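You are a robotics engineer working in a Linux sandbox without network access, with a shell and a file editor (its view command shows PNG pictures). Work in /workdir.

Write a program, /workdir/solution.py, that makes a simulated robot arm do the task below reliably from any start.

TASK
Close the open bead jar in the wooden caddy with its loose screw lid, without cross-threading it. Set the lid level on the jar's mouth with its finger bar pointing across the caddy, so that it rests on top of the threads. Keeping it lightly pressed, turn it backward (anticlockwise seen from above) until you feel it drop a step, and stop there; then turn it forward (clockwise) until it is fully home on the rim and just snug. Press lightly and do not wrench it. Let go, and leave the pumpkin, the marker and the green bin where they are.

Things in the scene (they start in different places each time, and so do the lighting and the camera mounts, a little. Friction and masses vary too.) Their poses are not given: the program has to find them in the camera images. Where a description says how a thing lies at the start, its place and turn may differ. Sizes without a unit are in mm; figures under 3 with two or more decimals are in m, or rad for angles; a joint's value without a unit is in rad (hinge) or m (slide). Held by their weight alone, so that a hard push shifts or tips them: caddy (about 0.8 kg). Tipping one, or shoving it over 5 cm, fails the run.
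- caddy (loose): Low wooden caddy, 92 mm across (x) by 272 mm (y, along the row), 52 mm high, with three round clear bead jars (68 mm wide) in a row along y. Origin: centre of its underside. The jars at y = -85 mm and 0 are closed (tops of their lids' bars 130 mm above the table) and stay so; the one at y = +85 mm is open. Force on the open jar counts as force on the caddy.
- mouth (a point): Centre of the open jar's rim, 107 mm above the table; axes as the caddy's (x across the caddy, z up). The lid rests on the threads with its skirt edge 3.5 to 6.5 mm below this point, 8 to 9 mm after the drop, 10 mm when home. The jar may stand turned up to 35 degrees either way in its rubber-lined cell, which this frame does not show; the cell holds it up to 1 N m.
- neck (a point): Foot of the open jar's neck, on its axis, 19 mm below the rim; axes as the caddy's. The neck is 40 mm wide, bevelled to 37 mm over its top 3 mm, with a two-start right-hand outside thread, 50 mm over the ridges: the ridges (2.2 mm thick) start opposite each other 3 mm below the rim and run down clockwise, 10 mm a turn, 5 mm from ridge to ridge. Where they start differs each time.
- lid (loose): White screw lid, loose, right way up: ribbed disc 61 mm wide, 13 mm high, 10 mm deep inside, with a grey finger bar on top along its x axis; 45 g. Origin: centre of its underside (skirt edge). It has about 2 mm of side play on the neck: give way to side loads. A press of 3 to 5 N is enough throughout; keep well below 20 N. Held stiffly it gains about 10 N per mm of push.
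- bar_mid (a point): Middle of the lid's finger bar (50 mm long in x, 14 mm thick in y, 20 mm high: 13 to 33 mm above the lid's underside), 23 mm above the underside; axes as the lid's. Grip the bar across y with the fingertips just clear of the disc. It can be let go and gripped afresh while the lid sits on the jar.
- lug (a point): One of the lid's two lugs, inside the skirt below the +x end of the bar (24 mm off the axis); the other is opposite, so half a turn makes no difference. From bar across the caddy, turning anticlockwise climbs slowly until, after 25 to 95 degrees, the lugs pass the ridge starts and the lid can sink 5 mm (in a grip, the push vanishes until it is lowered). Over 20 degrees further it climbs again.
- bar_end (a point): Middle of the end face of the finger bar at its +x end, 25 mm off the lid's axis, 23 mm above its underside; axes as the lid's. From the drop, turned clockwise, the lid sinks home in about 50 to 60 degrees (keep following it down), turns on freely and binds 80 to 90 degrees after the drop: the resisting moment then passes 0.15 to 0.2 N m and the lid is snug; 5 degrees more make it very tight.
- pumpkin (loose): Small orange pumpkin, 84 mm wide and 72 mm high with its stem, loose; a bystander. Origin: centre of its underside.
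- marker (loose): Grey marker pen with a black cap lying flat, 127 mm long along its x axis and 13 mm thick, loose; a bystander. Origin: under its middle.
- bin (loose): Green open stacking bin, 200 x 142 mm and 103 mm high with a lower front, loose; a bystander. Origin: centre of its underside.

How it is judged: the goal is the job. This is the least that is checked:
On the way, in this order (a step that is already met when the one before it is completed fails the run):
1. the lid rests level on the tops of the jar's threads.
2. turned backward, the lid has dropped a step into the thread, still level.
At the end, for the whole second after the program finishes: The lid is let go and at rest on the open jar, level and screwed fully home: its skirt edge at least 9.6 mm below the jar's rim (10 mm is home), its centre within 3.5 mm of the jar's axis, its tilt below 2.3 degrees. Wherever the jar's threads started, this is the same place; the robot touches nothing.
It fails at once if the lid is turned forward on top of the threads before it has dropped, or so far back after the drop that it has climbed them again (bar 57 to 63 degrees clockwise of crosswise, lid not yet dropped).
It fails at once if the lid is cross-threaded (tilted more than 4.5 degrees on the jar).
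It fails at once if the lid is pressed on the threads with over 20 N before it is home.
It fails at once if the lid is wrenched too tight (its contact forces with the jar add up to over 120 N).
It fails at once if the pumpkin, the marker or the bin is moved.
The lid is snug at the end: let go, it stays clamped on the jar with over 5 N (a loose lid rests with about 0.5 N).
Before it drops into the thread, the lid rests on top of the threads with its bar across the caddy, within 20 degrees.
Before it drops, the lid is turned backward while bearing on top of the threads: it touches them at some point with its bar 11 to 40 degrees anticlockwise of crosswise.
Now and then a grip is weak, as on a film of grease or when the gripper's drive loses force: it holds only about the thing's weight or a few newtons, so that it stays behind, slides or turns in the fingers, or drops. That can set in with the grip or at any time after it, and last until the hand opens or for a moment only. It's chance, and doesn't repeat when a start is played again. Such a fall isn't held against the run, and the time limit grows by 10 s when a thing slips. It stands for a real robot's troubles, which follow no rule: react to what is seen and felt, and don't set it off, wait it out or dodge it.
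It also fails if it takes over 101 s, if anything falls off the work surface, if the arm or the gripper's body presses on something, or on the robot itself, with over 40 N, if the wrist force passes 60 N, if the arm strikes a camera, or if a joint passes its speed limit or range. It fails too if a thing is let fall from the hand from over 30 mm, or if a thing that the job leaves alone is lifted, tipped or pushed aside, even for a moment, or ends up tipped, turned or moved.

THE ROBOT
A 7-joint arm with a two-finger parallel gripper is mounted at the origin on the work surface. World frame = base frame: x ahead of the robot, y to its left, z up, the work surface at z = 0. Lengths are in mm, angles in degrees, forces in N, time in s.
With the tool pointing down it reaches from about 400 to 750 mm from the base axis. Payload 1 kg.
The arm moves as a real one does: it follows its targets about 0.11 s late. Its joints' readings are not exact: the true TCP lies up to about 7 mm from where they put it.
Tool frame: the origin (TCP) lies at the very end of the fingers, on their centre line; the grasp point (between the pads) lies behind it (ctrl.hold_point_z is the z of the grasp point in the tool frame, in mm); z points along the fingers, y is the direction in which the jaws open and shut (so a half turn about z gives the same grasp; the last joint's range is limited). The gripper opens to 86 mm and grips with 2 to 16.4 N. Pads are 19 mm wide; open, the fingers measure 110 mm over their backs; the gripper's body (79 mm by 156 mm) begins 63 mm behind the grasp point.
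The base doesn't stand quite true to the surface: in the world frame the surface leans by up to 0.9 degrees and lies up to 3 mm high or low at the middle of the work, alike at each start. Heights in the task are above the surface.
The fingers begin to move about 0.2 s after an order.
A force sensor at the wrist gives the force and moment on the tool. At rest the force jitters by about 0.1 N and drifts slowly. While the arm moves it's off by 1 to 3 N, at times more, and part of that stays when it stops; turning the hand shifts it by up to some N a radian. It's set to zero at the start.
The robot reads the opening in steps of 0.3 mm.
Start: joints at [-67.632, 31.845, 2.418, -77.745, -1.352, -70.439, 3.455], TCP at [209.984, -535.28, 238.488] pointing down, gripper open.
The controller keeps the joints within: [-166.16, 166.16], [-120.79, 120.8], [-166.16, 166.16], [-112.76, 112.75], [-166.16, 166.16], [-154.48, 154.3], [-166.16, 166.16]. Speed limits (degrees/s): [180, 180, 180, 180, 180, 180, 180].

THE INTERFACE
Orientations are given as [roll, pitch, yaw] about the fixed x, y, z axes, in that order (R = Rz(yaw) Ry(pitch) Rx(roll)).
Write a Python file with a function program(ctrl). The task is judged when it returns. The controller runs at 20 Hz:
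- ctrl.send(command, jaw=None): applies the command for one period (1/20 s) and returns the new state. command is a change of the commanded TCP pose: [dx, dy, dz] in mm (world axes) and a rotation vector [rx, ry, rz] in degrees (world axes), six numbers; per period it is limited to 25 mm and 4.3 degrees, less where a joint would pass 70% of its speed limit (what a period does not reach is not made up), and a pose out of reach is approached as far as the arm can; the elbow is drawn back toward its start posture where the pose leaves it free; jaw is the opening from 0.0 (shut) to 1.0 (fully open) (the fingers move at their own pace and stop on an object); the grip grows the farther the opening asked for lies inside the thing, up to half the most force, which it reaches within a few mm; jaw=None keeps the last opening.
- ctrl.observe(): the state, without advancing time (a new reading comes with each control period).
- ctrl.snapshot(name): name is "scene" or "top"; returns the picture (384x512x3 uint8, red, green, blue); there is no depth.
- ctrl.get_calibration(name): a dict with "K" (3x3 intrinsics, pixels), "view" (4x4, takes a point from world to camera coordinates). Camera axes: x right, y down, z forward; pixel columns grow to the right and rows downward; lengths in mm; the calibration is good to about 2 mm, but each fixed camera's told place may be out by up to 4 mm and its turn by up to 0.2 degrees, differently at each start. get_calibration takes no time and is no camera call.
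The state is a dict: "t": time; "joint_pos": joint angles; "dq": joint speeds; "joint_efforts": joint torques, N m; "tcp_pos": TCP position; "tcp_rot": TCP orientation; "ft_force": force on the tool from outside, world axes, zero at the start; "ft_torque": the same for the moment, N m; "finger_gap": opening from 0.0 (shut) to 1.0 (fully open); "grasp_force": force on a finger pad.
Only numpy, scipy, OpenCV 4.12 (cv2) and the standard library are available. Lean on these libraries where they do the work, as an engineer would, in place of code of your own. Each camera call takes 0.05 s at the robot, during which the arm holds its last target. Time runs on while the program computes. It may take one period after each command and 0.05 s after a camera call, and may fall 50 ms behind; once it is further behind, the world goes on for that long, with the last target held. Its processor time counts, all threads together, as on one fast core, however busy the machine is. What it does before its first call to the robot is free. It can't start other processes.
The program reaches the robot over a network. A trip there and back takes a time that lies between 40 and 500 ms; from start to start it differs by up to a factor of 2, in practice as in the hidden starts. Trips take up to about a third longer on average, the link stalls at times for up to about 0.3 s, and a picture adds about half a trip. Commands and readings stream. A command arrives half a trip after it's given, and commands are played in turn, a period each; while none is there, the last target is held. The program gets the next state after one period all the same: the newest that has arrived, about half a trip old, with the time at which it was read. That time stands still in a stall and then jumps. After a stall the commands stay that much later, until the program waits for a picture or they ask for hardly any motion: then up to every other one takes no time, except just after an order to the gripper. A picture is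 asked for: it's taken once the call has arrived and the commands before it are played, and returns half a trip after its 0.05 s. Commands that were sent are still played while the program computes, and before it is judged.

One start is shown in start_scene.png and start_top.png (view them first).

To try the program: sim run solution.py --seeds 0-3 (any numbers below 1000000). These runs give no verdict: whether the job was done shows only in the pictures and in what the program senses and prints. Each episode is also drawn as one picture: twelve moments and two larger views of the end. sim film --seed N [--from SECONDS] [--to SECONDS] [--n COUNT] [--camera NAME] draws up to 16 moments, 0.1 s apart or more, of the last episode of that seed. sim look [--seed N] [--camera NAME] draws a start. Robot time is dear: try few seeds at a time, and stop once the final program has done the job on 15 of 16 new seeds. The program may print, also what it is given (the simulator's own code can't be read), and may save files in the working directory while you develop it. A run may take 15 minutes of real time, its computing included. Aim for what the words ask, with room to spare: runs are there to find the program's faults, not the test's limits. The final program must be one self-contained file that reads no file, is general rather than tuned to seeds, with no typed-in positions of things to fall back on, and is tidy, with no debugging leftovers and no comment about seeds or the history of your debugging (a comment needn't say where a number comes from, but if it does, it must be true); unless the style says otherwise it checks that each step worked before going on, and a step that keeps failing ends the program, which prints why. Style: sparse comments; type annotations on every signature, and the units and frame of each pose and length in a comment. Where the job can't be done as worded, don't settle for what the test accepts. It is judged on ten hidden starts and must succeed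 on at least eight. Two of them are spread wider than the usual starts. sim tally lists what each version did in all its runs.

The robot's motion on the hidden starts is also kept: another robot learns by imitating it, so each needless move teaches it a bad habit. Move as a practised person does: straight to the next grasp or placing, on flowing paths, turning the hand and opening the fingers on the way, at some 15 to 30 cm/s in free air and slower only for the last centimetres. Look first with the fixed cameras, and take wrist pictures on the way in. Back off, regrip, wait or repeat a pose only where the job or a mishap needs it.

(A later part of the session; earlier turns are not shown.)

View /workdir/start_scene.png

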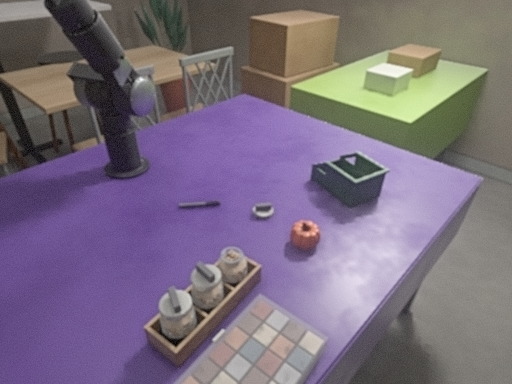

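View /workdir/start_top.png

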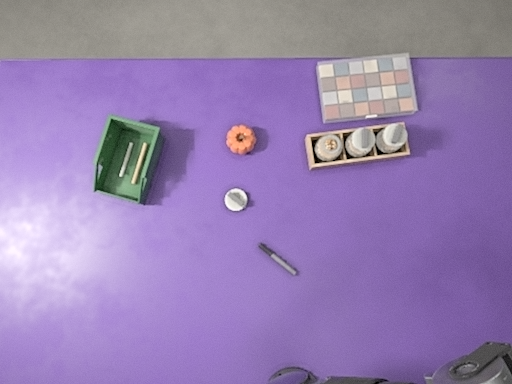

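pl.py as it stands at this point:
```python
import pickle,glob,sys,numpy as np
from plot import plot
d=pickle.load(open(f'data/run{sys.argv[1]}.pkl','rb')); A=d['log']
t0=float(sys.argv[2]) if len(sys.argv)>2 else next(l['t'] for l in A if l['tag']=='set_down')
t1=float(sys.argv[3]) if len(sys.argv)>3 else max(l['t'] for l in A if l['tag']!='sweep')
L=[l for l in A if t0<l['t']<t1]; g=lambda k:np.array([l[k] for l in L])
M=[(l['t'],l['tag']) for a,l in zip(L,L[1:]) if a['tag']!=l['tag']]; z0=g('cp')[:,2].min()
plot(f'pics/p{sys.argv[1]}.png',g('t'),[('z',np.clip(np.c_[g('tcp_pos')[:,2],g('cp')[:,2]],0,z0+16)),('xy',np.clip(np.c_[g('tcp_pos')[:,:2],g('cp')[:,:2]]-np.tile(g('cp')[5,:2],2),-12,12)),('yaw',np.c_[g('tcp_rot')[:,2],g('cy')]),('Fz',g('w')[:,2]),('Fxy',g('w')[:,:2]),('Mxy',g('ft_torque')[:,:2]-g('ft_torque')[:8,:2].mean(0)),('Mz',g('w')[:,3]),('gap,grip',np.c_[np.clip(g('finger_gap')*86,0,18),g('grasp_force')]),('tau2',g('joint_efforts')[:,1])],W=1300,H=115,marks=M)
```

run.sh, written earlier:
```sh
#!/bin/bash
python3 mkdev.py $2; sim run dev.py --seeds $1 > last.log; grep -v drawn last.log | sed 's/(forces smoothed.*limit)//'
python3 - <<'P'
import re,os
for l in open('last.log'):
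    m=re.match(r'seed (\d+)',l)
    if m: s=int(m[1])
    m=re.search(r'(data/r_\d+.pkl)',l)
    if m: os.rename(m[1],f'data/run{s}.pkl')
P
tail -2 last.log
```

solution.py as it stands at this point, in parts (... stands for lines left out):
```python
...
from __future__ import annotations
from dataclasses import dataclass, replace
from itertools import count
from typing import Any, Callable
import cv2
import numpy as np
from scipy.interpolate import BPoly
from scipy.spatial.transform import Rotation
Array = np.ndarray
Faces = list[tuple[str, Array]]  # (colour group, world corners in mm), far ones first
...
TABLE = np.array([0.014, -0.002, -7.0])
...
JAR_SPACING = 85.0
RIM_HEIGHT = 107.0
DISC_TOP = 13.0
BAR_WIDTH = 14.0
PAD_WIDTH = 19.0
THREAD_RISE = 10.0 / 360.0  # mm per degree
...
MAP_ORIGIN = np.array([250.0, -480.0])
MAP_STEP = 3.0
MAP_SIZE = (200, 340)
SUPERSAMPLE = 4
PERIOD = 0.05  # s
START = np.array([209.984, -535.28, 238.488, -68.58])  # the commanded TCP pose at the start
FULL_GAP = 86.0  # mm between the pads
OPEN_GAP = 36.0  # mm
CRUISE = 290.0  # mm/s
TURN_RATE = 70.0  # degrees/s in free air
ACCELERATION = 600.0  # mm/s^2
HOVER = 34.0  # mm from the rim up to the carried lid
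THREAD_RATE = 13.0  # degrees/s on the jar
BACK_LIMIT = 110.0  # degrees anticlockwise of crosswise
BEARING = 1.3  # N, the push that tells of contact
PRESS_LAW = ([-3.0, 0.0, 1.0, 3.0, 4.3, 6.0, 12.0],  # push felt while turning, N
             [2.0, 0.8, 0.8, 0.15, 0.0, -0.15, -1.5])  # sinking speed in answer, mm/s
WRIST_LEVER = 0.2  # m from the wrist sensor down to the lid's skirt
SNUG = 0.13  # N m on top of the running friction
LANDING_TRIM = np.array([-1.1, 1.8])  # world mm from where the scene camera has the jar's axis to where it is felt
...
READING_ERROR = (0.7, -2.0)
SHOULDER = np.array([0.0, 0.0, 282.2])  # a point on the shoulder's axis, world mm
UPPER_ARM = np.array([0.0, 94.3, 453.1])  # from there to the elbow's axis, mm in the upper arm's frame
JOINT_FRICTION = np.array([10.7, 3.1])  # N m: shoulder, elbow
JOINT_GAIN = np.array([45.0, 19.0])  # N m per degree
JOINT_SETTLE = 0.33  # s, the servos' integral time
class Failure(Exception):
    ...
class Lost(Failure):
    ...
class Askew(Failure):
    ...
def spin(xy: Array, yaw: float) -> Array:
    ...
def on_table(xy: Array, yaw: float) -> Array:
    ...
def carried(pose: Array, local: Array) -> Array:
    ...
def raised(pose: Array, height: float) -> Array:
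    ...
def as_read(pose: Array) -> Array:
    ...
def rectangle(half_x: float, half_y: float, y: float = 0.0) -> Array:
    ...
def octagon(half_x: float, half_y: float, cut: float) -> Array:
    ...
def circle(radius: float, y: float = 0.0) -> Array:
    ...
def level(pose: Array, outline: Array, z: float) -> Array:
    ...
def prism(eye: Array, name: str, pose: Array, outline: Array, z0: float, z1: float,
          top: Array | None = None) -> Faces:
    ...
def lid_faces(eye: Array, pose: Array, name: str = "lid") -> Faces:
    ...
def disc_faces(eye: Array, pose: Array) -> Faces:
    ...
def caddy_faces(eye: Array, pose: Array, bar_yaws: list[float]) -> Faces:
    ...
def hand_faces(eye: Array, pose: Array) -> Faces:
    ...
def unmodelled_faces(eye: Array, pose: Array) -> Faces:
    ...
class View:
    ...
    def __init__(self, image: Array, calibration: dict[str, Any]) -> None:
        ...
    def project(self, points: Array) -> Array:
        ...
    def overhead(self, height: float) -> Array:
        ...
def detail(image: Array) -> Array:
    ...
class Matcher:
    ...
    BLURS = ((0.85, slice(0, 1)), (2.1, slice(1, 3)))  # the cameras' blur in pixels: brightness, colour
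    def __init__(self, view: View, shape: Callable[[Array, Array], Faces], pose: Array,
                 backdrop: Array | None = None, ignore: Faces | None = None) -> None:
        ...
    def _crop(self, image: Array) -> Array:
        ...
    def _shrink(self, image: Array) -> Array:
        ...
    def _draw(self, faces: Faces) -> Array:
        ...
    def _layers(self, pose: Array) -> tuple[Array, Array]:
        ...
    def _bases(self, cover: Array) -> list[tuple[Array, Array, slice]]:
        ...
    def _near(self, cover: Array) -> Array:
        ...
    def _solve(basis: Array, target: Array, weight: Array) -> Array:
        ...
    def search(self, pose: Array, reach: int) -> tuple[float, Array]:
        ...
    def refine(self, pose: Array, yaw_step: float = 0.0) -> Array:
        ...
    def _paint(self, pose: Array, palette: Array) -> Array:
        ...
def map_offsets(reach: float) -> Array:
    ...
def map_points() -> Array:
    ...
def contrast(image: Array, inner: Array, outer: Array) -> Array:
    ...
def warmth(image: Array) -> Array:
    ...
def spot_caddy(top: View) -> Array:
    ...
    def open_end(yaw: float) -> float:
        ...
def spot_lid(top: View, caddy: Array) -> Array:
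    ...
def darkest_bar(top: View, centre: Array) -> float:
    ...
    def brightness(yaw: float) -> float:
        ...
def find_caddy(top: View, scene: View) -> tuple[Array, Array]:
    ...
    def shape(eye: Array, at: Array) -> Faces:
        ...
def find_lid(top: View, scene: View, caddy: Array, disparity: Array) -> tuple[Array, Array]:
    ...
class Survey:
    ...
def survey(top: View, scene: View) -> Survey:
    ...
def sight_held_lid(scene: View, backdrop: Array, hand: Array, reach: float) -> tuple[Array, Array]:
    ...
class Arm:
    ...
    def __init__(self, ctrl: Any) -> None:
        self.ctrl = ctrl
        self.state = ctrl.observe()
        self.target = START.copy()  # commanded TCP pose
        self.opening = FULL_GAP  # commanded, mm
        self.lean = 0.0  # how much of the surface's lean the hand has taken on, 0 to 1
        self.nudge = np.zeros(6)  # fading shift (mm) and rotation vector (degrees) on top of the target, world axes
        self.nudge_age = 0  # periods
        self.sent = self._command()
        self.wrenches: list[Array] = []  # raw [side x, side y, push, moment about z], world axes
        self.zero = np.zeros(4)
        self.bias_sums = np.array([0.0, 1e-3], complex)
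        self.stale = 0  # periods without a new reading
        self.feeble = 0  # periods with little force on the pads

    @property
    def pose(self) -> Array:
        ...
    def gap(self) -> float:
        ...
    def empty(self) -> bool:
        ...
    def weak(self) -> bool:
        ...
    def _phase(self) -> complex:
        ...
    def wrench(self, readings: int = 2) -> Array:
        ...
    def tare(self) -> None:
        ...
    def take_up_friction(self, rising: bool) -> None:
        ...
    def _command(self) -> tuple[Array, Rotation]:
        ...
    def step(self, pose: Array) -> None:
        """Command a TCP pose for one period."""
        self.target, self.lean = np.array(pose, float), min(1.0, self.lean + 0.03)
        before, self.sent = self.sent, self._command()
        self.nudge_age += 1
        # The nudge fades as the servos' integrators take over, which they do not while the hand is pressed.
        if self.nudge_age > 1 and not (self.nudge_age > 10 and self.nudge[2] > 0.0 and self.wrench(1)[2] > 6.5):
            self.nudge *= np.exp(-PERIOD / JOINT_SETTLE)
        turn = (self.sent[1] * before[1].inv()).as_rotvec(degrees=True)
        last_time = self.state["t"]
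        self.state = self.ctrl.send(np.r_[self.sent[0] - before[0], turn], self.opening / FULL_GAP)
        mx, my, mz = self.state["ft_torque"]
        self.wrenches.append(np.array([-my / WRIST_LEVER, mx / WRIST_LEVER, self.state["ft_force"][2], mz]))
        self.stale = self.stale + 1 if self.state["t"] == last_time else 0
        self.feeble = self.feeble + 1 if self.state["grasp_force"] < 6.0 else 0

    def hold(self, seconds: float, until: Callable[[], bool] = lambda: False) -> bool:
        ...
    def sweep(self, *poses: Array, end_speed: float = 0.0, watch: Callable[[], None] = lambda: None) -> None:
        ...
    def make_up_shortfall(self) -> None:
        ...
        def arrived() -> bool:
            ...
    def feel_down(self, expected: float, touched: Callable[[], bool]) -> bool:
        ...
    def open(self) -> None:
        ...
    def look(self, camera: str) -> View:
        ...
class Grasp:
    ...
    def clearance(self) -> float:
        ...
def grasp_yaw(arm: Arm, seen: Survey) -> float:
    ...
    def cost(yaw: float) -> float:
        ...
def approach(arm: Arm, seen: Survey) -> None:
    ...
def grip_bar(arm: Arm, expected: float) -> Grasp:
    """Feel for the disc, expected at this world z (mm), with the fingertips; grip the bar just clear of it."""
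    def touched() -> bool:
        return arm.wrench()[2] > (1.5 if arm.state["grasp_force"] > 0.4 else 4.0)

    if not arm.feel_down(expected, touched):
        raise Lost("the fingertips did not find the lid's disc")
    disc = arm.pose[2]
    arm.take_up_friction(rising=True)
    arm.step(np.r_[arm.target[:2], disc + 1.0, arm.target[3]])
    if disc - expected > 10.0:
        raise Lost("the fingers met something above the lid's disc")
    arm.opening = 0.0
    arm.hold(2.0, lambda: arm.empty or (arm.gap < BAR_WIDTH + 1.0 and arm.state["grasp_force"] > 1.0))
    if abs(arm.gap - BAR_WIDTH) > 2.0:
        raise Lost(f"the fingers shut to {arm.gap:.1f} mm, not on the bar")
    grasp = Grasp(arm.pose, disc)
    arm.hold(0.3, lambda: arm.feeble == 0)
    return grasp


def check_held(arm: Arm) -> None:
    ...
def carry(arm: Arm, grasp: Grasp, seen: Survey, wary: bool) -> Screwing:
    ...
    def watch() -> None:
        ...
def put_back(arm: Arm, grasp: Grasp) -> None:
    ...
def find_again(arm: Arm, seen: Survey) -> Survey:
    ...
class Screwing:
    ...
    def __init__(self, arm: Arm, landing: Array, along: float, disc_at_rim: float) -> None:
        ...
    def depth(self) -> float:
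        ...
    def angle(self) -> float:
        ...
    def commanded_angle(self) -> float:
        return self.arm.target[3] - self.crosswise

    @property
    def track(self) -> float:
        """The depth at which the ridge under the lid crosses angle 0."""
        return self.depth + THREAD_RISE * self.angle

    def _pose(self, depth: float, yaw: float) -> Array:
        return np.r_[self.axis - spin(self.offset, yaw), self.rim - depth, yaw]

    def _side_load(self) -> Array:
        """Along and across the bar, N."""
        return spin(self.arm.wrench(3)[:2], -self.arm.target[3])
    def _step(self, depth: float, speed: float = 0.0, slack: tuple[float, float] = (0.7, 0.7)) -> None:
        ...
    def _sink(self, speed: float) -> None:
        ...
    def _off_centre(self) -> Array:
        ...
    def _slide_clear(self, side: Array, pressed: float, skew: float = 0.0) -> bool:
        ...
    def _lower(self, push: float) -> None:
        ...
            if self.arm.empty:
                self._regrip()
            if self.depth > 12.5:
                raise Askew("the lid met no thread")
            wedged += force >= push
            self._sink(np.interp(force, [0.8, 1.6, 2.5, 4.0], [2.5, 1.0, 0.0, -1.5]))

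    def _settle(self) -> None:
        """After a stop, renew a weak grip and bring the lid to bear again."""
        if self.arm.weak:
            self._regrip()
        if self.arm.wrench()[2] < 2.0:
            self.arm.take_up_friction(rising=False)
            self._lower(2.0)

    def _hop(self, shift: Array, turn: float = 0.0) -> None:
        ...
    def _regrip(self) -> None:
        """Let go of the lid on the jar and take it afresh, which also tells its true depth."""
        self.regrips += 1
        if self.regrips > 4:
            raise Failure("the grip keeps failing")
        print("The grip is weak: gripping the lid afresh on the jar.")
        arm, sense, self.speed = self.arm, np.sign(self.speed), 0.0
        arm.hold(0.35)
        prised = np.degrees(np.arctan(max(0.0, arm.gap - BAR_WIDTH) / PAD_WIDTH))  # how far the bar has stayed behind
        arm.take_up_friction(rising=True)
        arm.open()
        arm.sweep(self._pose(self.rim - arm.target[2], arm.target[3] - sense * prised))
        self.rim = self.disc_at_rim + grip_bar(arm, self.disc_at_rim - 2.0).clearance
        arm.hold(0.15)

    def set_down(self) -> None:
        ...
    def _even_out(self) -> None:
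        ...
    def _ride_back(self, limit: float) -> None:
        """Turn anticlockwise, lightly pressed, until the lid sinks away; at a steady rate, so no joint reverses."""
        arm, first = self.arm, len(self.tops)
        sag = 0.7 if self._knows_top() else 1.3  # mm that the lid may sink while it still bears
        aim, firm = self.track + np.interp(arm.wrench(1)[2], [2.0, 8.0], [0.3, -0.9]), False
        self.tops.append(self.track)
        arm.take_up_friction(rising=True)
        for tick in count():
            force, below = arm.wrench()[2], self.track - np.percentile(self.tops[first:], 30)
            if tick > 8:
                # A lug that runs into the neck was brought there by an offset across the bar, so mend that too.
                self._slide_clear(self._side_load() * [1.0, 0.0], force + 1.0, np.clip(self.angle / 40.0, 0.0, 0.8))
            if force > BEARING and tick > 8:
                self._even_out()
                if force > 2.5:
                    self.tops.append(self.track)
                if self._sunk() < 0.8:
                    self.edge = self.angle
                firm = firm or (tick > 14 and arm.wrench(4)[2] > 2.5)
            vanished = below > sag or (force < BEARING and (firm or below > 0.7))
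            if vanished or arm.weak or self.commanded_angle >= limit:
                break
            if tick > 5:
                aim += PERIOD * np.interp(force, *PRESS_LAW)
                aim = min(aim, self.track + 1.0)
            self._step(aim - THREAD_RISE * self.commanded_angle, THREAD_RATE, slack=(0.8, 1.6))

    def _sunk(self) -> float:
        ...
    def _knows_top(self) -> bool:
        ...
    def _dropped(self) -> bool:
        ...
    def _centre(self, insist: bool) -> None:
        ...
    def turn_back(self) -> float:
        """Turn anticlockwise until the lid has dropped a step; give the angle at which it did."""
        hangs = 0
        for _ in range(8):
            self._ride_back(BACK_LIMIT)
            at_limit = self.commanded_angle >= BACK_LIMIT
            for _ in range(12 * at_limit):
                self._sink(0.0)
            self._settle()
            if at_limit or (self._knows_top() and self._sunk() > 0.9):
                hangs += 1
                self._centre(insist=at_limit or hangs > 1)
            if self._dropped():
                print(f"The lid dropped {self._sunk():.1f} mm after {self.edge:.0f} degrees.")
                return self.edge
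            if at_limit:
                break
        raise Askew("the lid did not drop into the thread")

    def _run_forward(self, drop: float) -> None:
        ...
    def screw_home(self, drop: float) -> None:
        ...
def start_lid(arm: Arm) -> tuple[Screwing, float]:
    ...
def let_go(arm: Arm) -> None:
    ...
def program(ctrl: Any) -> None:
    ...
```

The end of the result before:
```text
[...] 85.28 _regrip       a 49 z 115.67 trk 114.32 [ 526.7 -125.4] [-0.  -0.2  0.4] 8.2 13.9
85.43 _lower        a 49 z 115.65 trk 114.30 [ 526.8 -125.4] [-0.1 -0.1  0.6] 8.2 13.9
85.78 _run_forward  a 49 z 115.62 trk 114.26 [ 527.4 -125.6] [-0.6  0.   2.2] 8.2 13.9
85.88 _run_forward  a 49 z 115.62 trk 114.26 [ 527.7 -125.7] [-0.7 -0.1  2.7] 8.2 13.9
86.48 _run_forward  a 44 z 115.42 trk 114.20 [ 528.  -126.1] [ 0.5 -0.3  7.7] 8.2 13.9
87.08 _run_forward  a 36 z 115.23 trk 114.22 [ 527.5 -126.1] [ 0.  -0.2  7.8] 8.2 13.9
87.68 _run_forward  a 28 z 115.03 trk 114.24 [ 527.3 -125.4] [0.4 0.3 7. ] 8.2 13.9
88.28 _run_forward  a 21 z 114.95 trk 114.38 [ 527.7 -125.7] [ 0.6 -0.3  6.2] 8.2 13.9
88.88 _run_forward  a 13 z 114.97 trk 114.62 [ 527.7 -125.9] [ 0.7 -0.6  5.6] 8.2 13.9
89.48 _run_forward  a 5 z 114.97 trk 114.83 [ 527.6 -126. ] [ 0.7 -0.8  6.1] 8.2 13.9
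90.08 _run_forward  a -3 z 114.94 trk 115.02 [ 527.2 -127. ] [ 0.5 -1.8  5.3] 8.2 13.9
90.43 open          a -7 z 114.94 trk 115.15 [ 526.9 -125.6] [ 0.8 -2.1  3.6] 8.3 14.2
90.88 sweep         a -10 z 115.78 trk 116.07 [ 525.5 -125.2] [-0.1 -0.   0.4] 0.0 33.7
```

```bash
cd /workdir && export OMP_NUM_THREADS=1; python3 - <<'P'
s=open('solution.py').read()
def rep(a,b):
    global s
    assert s.count(a)==1,(s.count(a),a); s=s.replace(a,b)
rep("disc + 1.0, arm.target[3]","disc + 1.3, arm.target[3]")
rep("with little force on the pads\n","with little force on the pads\n        self.butting = 0  # periods with more than the grip's force on them, as when the fingertips bear on the disc\n")
rep('''< 6.0 else 0
''','''< 6.0 else 0
        self.butting = self.butting + 1 if self.state["grasp_force"] > 9.6 else 0
''')
rep('''    def _pose(self, depth''','''    @property
    def slid(self) -> bool:
        """In its first grip, the lid has slid up to the fingertips."""
        return self.arm.butting > 3 and self.regrips == 0

    def _pose(self, depth''')
rep('''        if self.arm.weak:
            self._regrip()
        if self.arm.wrench()''','''        if doubt or self.arm.weak or self.slid:
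            self._regrip()
        if self.arm.wrench()''')
rep('''def _settle(self) -> None:
        """After a stop, renew a weak grip and''','''def _settle(self, doubt: bool = False) -> None:
        """After a stop, renew a weak or doubtful grip and''')
rep("if vanished or arm.weak or","if vanished or arm.weak or self.slid or")
rep("The grip is weak: gripping","The lid may have slipped: gripping")
rep('''            if at_limit or (self._knows_top() and self._sunk() > 0.9):
''','''            if self._knows_top() and self._sunk() > 2.8 and not self._dropped() and self.regrips < 2:
                self._settle(doubt=True)  # most of a step: the lid is tilted in the fingers, and levels when let go
            if at_limit or (self._knows_top() and self._sunk() > 0.9):
''')
open('solution.py','w').write(s)
P
awk 'length>120{print FILENAME": "FNR}' solution.py; cat > x_inj2.py <<'P'

_d=Screwing._dropped
def _dr(self): return _d(self) and self.regrips>=1
Screwing._dropped=_dr
P
./run.sh 23 x_inj.py; python3 pl.py 23; cp pics/p23.png pics/p23a.png;  ./run.sh 24 x_inj2.py; python3 pl.py 24
```

View /workdir/pics/p23a.png

```text
seed 23: ran (37.59 s, 0.77 s of it while the program computed)
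  peaks : {'wrist_N': 7.1, 'joint_speed': 0.46}
  printed:
    The lid may have slipped: gripping the lid afresh on the jar.
    The lid dropped 4.9 mm after 77 degrees.
    The lid may have slipped: gripping the lid afresh on the jar.
    The lid is snug 87 degrees on, 9.8 mm below the rim.
    data/r_1799235445901205986.pkl
1 run
seed 23 drawn, picture: /workdir/pics/film_82_23.png
1 run
seed 24: ran (36.62 s, 0.72 s of it while the program computed)
  peaks : {'wrist_N': 7.46, 'joint_speed': 0.21}
  printed:
    The lid may have slipped: gripping the lid afresh on the jar.
    The lid dropped 4.7 mm after 69 degrees.
    The lid is snug 86 degrees on, 9.9 mm below the rim.
    data/r_1799235474952735244.pkl
1 run
seed 24 drawn, picture: /workdir/pics/film_83_24.png
1 run
```

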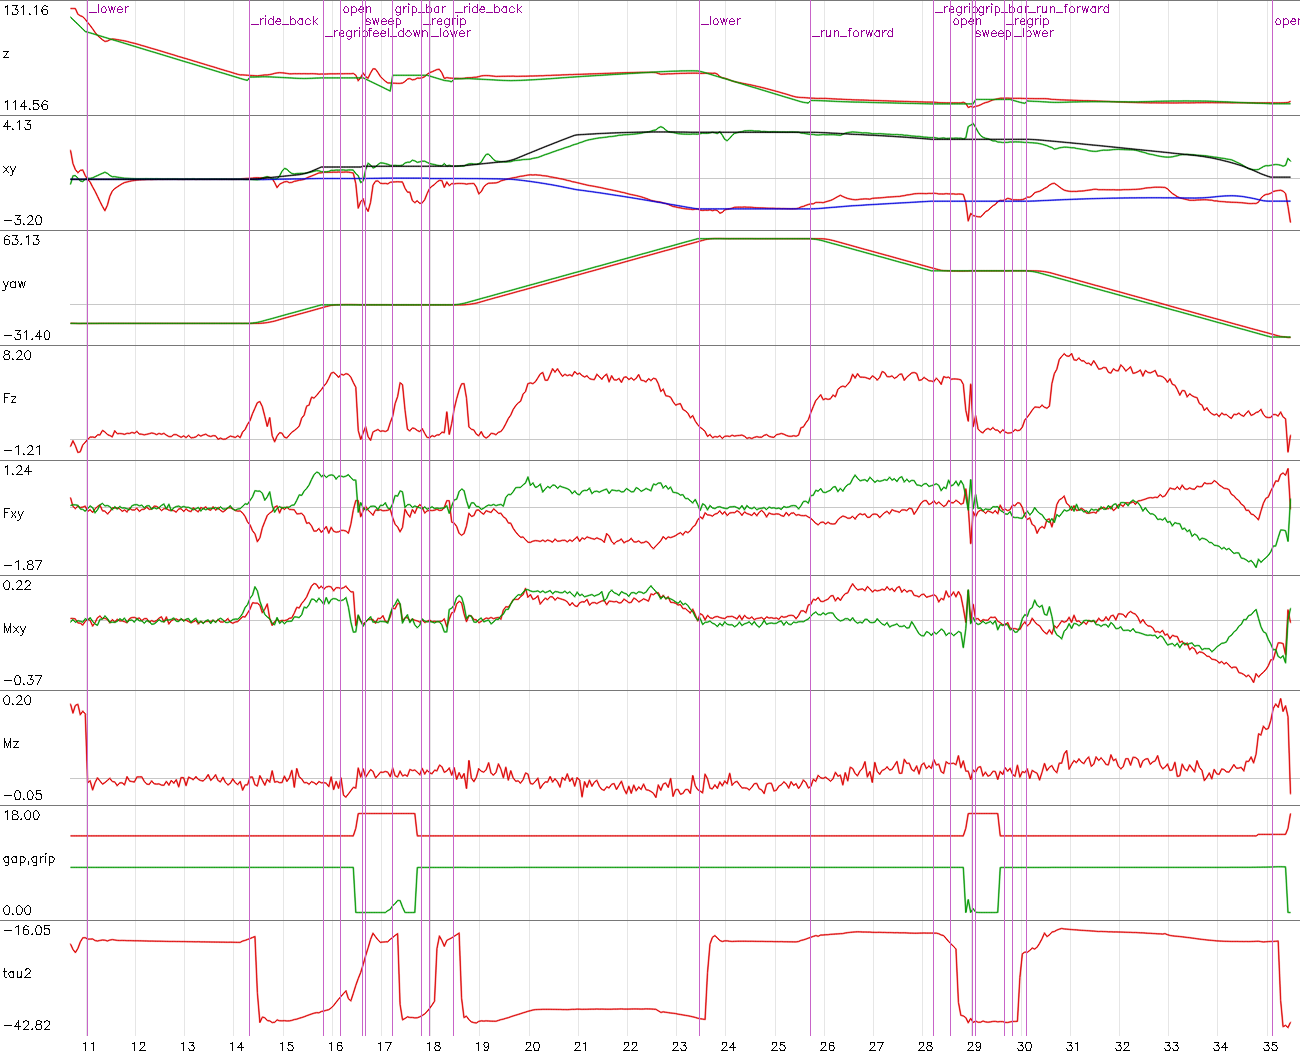

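```bash
cd /workdir && md5sum solution.py; sim run solution.py --seeds 400-403 | sed 's/(forces smoothed.*limit)//'
```

```text
f521577db2757e666f6a147a8b33b4e5  solution.py
seed 400: ran (30.22 s, 0.73 s of it while the program computed)
  peaks : {'wrist_N': 5.33, 'joint_speed': 0.51}
  printed:
    The lid dropped 4.8 mm after 51 degrees.
    The lid is snug 83 degrees on, 9.9 mm below the rim.
seed 401: ran (34.03 s, 0.72 s of it while the program computed)
  peaks : {'wrist_N': 5.41, 'joint_speed': 0.23}
  printed:
    The lid dropped 4.8 mm after 93 degrees.
    The lid is snug 84 degrees on, 9.9 mm below the rim.
seed 402: ran (35.23 s, 0.73 s of it while the program computed)
  peaks : {'wrist_N': 5.54, 'joint_speed': 0.17}
  printed:
    The lid dropped 4.9 mm after 94 degrees.
    The lid is snug 90 degrees on, 10.0 mm below the rim.
seed 403: ran (35.59 s, 0.72 s of it while the program computed)
  peaks : {'wrist_N': 8.96, 'joint_speed': 0.31}
  printed:
    The lid dropped 4.9 mm after 97 degrees.
    The lid is snug 84 degrees on, 9.6 mm below the rim.
seed 400 drawn, picture: /workdir/pics/film_87_400.png
seed 401 drawn, picture: /workdir/pics/film_87_401.png
seed 402 drawn, picture: /workdir/pics/film_87_402.png
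seed 403 drawn, picture: /workdir/pics/film_87_403.png
4 run
```

```bash
cd /workdir && sim run solution.py --seeds 404-407 | sed 's/(forces smoothed.*limit)//'
```

```text
seed 404: ran (32.78 s, 0.73 s of it while the program computed)
  peaks : {'wrist_N': 7.66, 'joint_speed': 0.44}
  printed:
    The lid dropped 4.9 mm after 60 degrees.
    The lid is snug 87 degrees on, 10.1 mm below the rim.
seed 405: ran (36.03 s, 1.03 s of it while the program computed)
  peaks : {'wrist_N': 5.6, 'joint_speed': 0.21}
  printed:
    The lid dropped 4.8 mm after 79 degrees.
    The lid is snug 93 degrees on, 10.0 mm below the rim.
seed 406: ran (36.27 s, 0.72 s of it while the program computed)
  peaks : {'wrist_N': 5.97, 'joint_speed': 0.19}
  printed:
    The lid dropped 4.9 mm after 102 degrees.
    The lid is snug 90 degrees on, 9.9 mm below the rim.
seed 407: ran (30.86 s, 0.8 s of it while the program computed)
  peaks : {'wrist_N': 7.24, 'joint_speed': 0.16}
  printed:
    The lid dropped 4.8 mm after 35 degrees.
    The lid is snug 82 degrees on, 9.9 mm below the rim.
seed 404 drawn, picture: /workdir/pics/film_91_404.png
seed 405 drawn, picture: /workdir/pics/film_91_405.png
seed 406 drawn, picture: /workdir/pics/film_91_406.png
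seed 407 drawn, picture: /workdir/pics/film_91_407.png
4 run
```

```bash
cd /workdir && sim run solution.py --seeds 408-411 | sed 's/(forces smoothed.*limit)//'
```

```text
seed 408: ran (32.8 s, 0.88 s of it while the program computed)
  peaks : {'wrist_N': 5.53, 'joint_speed': 0.28}
  printed:
    The lid dropped 4.8 mm after 65 degrees.
    The lid is snug 88 degrees on, 9.7 mm below the rim.
seed 409: ran (27.96 s, 0.65 s of it while the program computed)
  peaks : {'wrist_N': 7.06, 'joint_speed': 0.49}
  printed:
    The lid dropped 4.0 mm after 40 degrees.
    The lid is snug 81 degrees on, 9.7 mm below the rim.
seed 410: ran (31.6 s, 0.78 s of it while the program computed)
  peaks : {'wrist_N': 5.31, 'joint_speed': 0.33}
  printed:
    The lid dropped 4.7 mm after 54 degrees.
    The lid is snug 78 degrees on, 10.1 mm below the rim.
seed 411: ran (27.84 s, 0.72 s of it while the program computed)
  peaks : {'wrist_N': 6.64, 'joint_speed': 0.23}
  printed:
    The lid dropped 4.8 mm after 30 degrees.
    The lid is snug 80 degrees on, 9.7 mm below the rim.
seed 408 drawn, picture: /workdir/pics/film_95_408.png
seed 409 drawn, picture: /workdir/pics/film_95_409.png
seed 410 drawn, picture: /workdir/pics/film_95_410.png
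seed 411 drawn, picture: /workdir/pics/film_95_411.png
4 run
```

```bash
cd /workdir && sim run solution.py --seeds 412-415 | sed 's/(forces smoothed.*limit)//'; md5sum solution.py; sim tally | tail -22; python3 - <<'P'
import cv2,glob,numpy as np
I=[cv2.imread(glob.glob(f'pics/film_*_{s}.png')[0])[675:1125,600:] for s in range(400,416)]
I=[cv2.resize(i[60:420,40:520],(400,300),interpolation=cv2.INTER_AREA) for i in I]
cv2.imwrite('pics/ends.png',np.vstack([np.hstack(I[k:k+4]) for k in range(0,16,4)]))
P
```

View /workdir/pics/ends.png

```text
seed 412: ran (34.01 s, 0.82 s of it while the program computed)
  peaks : {'wrist_N': 5.73, 'joint_speed': 0.33}
  printed:
    The lid dropped 4.6 mm after 80 degrees.
    The lid is snug 88 degrees on, 9.6 mm below the rim.
seed 413: ran (44.37 s, 0.72 s of it while the program computed)
  peaks : {'wrist_N': 5.57, 'joint_speed': 0.27}
  printed:
    Putting the lid back: the grip gave way, so the lid may have slid.
    The lid may have slipped: gripping the lid afresh on the jar.
    The lid dropped 4.7 mm after 96 degrees.
    The lid is snug 80 degrees on, 10.2 mm below the rim.
seed 414: ran (38.18 s, 0.78 s of it while the program computed)
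  peaks : {'wrist_N': 9.06, 'joint_speed': 0.51}
  printed:
    The lid hangs on a ridge: feeling for the jar's axis.
    The lid dropped 4.8 mm after 65 degrees.
    The lid is snug 86 degrees on, 10.0 mm below the rim.
seed 415: ran (34.85 s, 0.78 s of it while the program computed)
  peaks : {'wrist_N': 7.72, 'joint_speed': 0.22}
  printed:
    The lid dropped 4.9 mm after 93 degrees.
    The lid is snug 87 degrees on, 10.1 mm below the rim.
seed 412 drawn, picture: /workdir/pics/film_99_412.png
seed 413 drawn, picture: /workdir/pics/film_99_413.png
seed 414 drawn, picture: /workdir/pics/film_99_414.png
seed 415 drawn, picture: /workdir/pics/film_99_415.png
4 run
f521577db2757e666f6a147a8b33b4e5  solution.py
versions 1-17: 51 runs
version 18, solution.py: 4 runs, on seeds 100-103; peak wrist force 14 N, highest fall 0 mm, largest shift of a thing to be left alone 0 mm
version 19, dev.py: 3 runs, on seeds 100,102-103; peak wrist force 16 N, highest fall 0 mm, largest shift of a thing to be left alone 0 mm
version 20, solution.py: 4 runs, on seeds 200-203; peak wrist force 7 N, highest fall 0 mm, largest shift of a thing to be left alone 0 mm
version 21, dev.py: 3 runs, on seeds 200,202-203; peak wrist force 6 N, highest fall 0 mm, largest shift of a thing to be left alone 0 mm
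version 22, dev.py: 4 runs, on seeds 20,100,200,202; peak wrist force 8 N, highest fall 0 mm, largest shift of a thing to be left alone 0 mm
version 23, solution.py: 8 runs, on seeds 300-307; peak wrist force 7 N, highest fall 0 mm, largest shift of a thing to be left alone 0 mm
version 24, dev.py: 1 runs, on seeds 305; peak wrist force 8 N, highest fall 0 mm, largest shift of a thing to be left alone 0 mm
version 25, dev.py: 2 runs, on seeds 200,305; peak wrist force 7 N, highest fall 0 mm, largest shift of a thing to be left alone 0 mm
version 26, dev.py: 1 runs, on seeds 23; peak wrist force 8 N, highest fall 0 mm, largest shift of a thing to be left alone 0 mm
version 27, dev.py: 1 runs, on seeds 23; peak wrist force 7 N, highest fall 0 mm, largest shift of a thing to be left alone 0 mm
version 28, dev.py: 1 runs, on seeds 24; peak wrist force 8 N, highest fall 0 mm, largest shift of a thing to be left alone 0 mm
version 29, solution.py as it stands: 16 runs, on seeds 400-415; peak wrist force 9 N, highest fall 1 mm, largest shift of a thing to be left alone 0 mm
```

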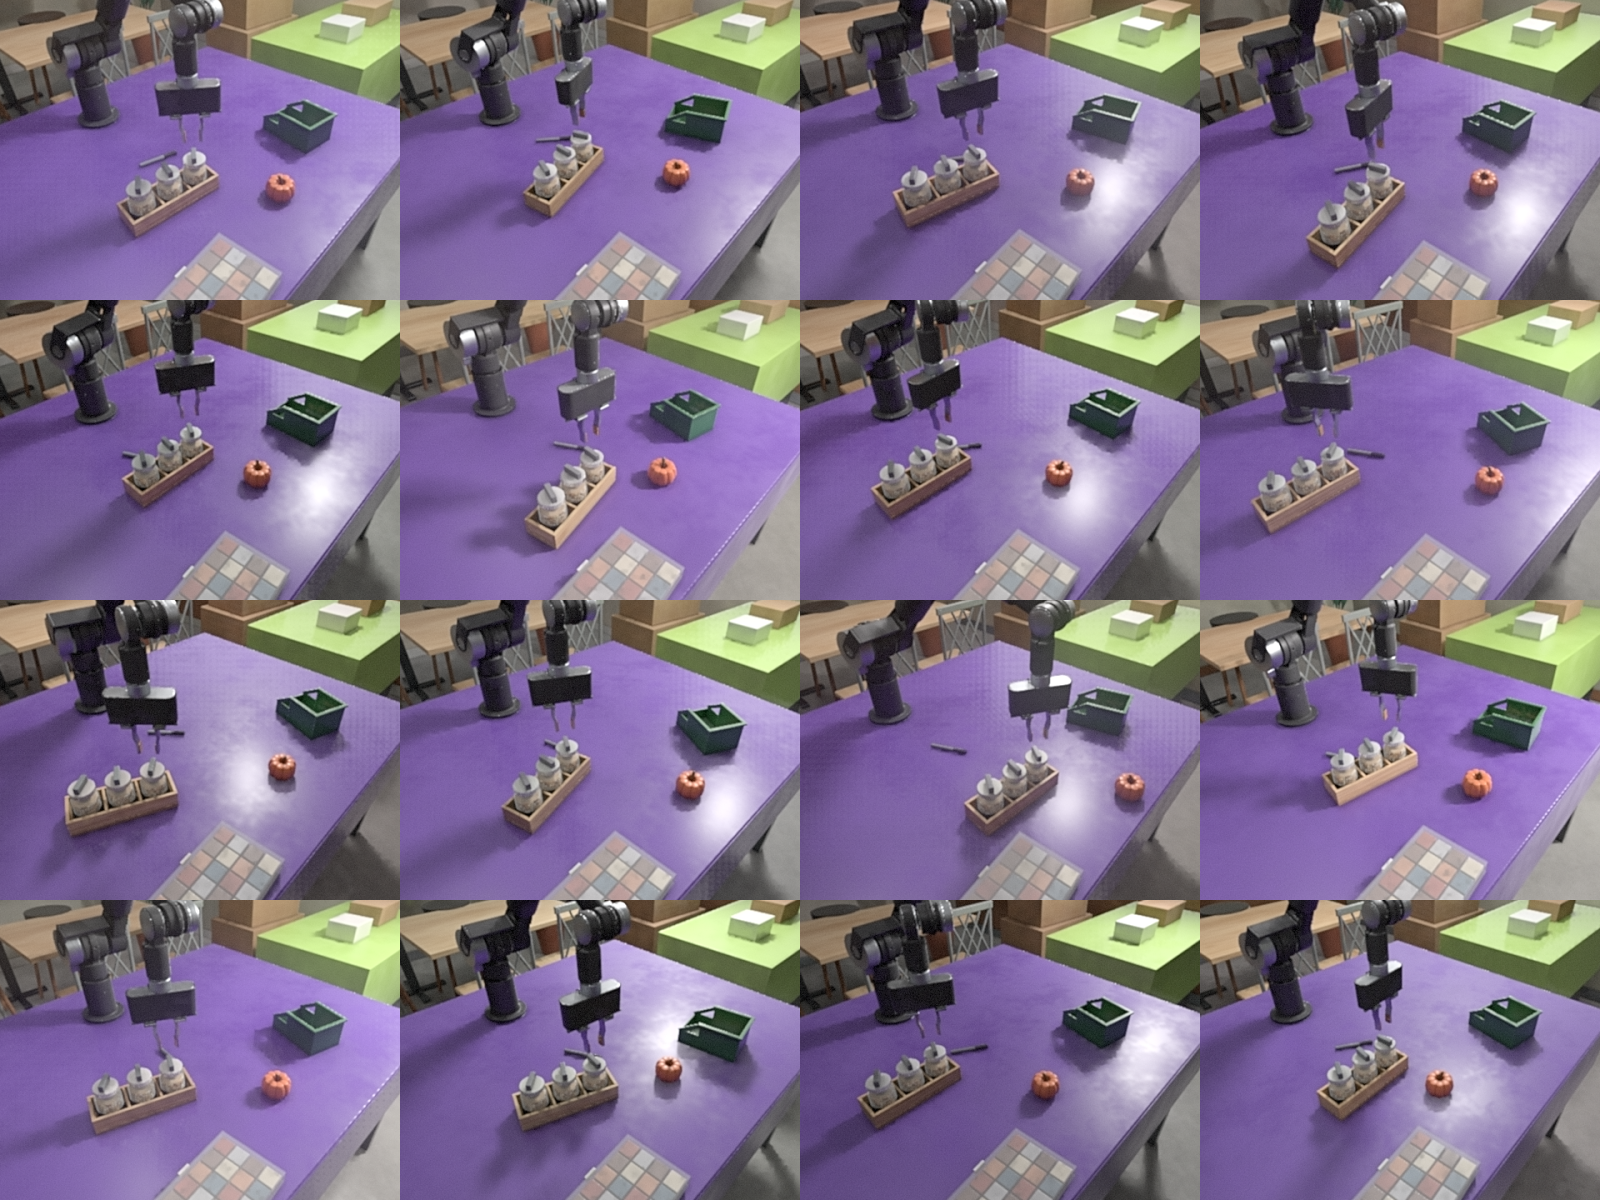

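```bash
cd /workdir && python3 - <<'P'
import ast,re
s=open('solution.py').read()
for n in ast.walk(ast.parse(s)):
    if isinstance(n,ast.FunctionDef) and (n.returns is None or any(a.annotation is None and a.arg!='self' for a in n.args.args)): print('unannotated',n.name)
print(max(map(len,s.splitlines())),len(s.splitlines()),re.findall(r'seed|pickle|environ|import os|K\[',s),re.findall(r'^(?:import|from) .*',s,re.M))
P
```

```text
120 1064 [] ['from __future__ import annotations', 'from dataclasses import dataclass, replace', 'from itertools import count', 'from typing import Any, Callable', 'import cv2', 'import numpy as np', 'from scipy.interpolate import BPoly', 'from scipy.spatial.transform import Rotation']
```

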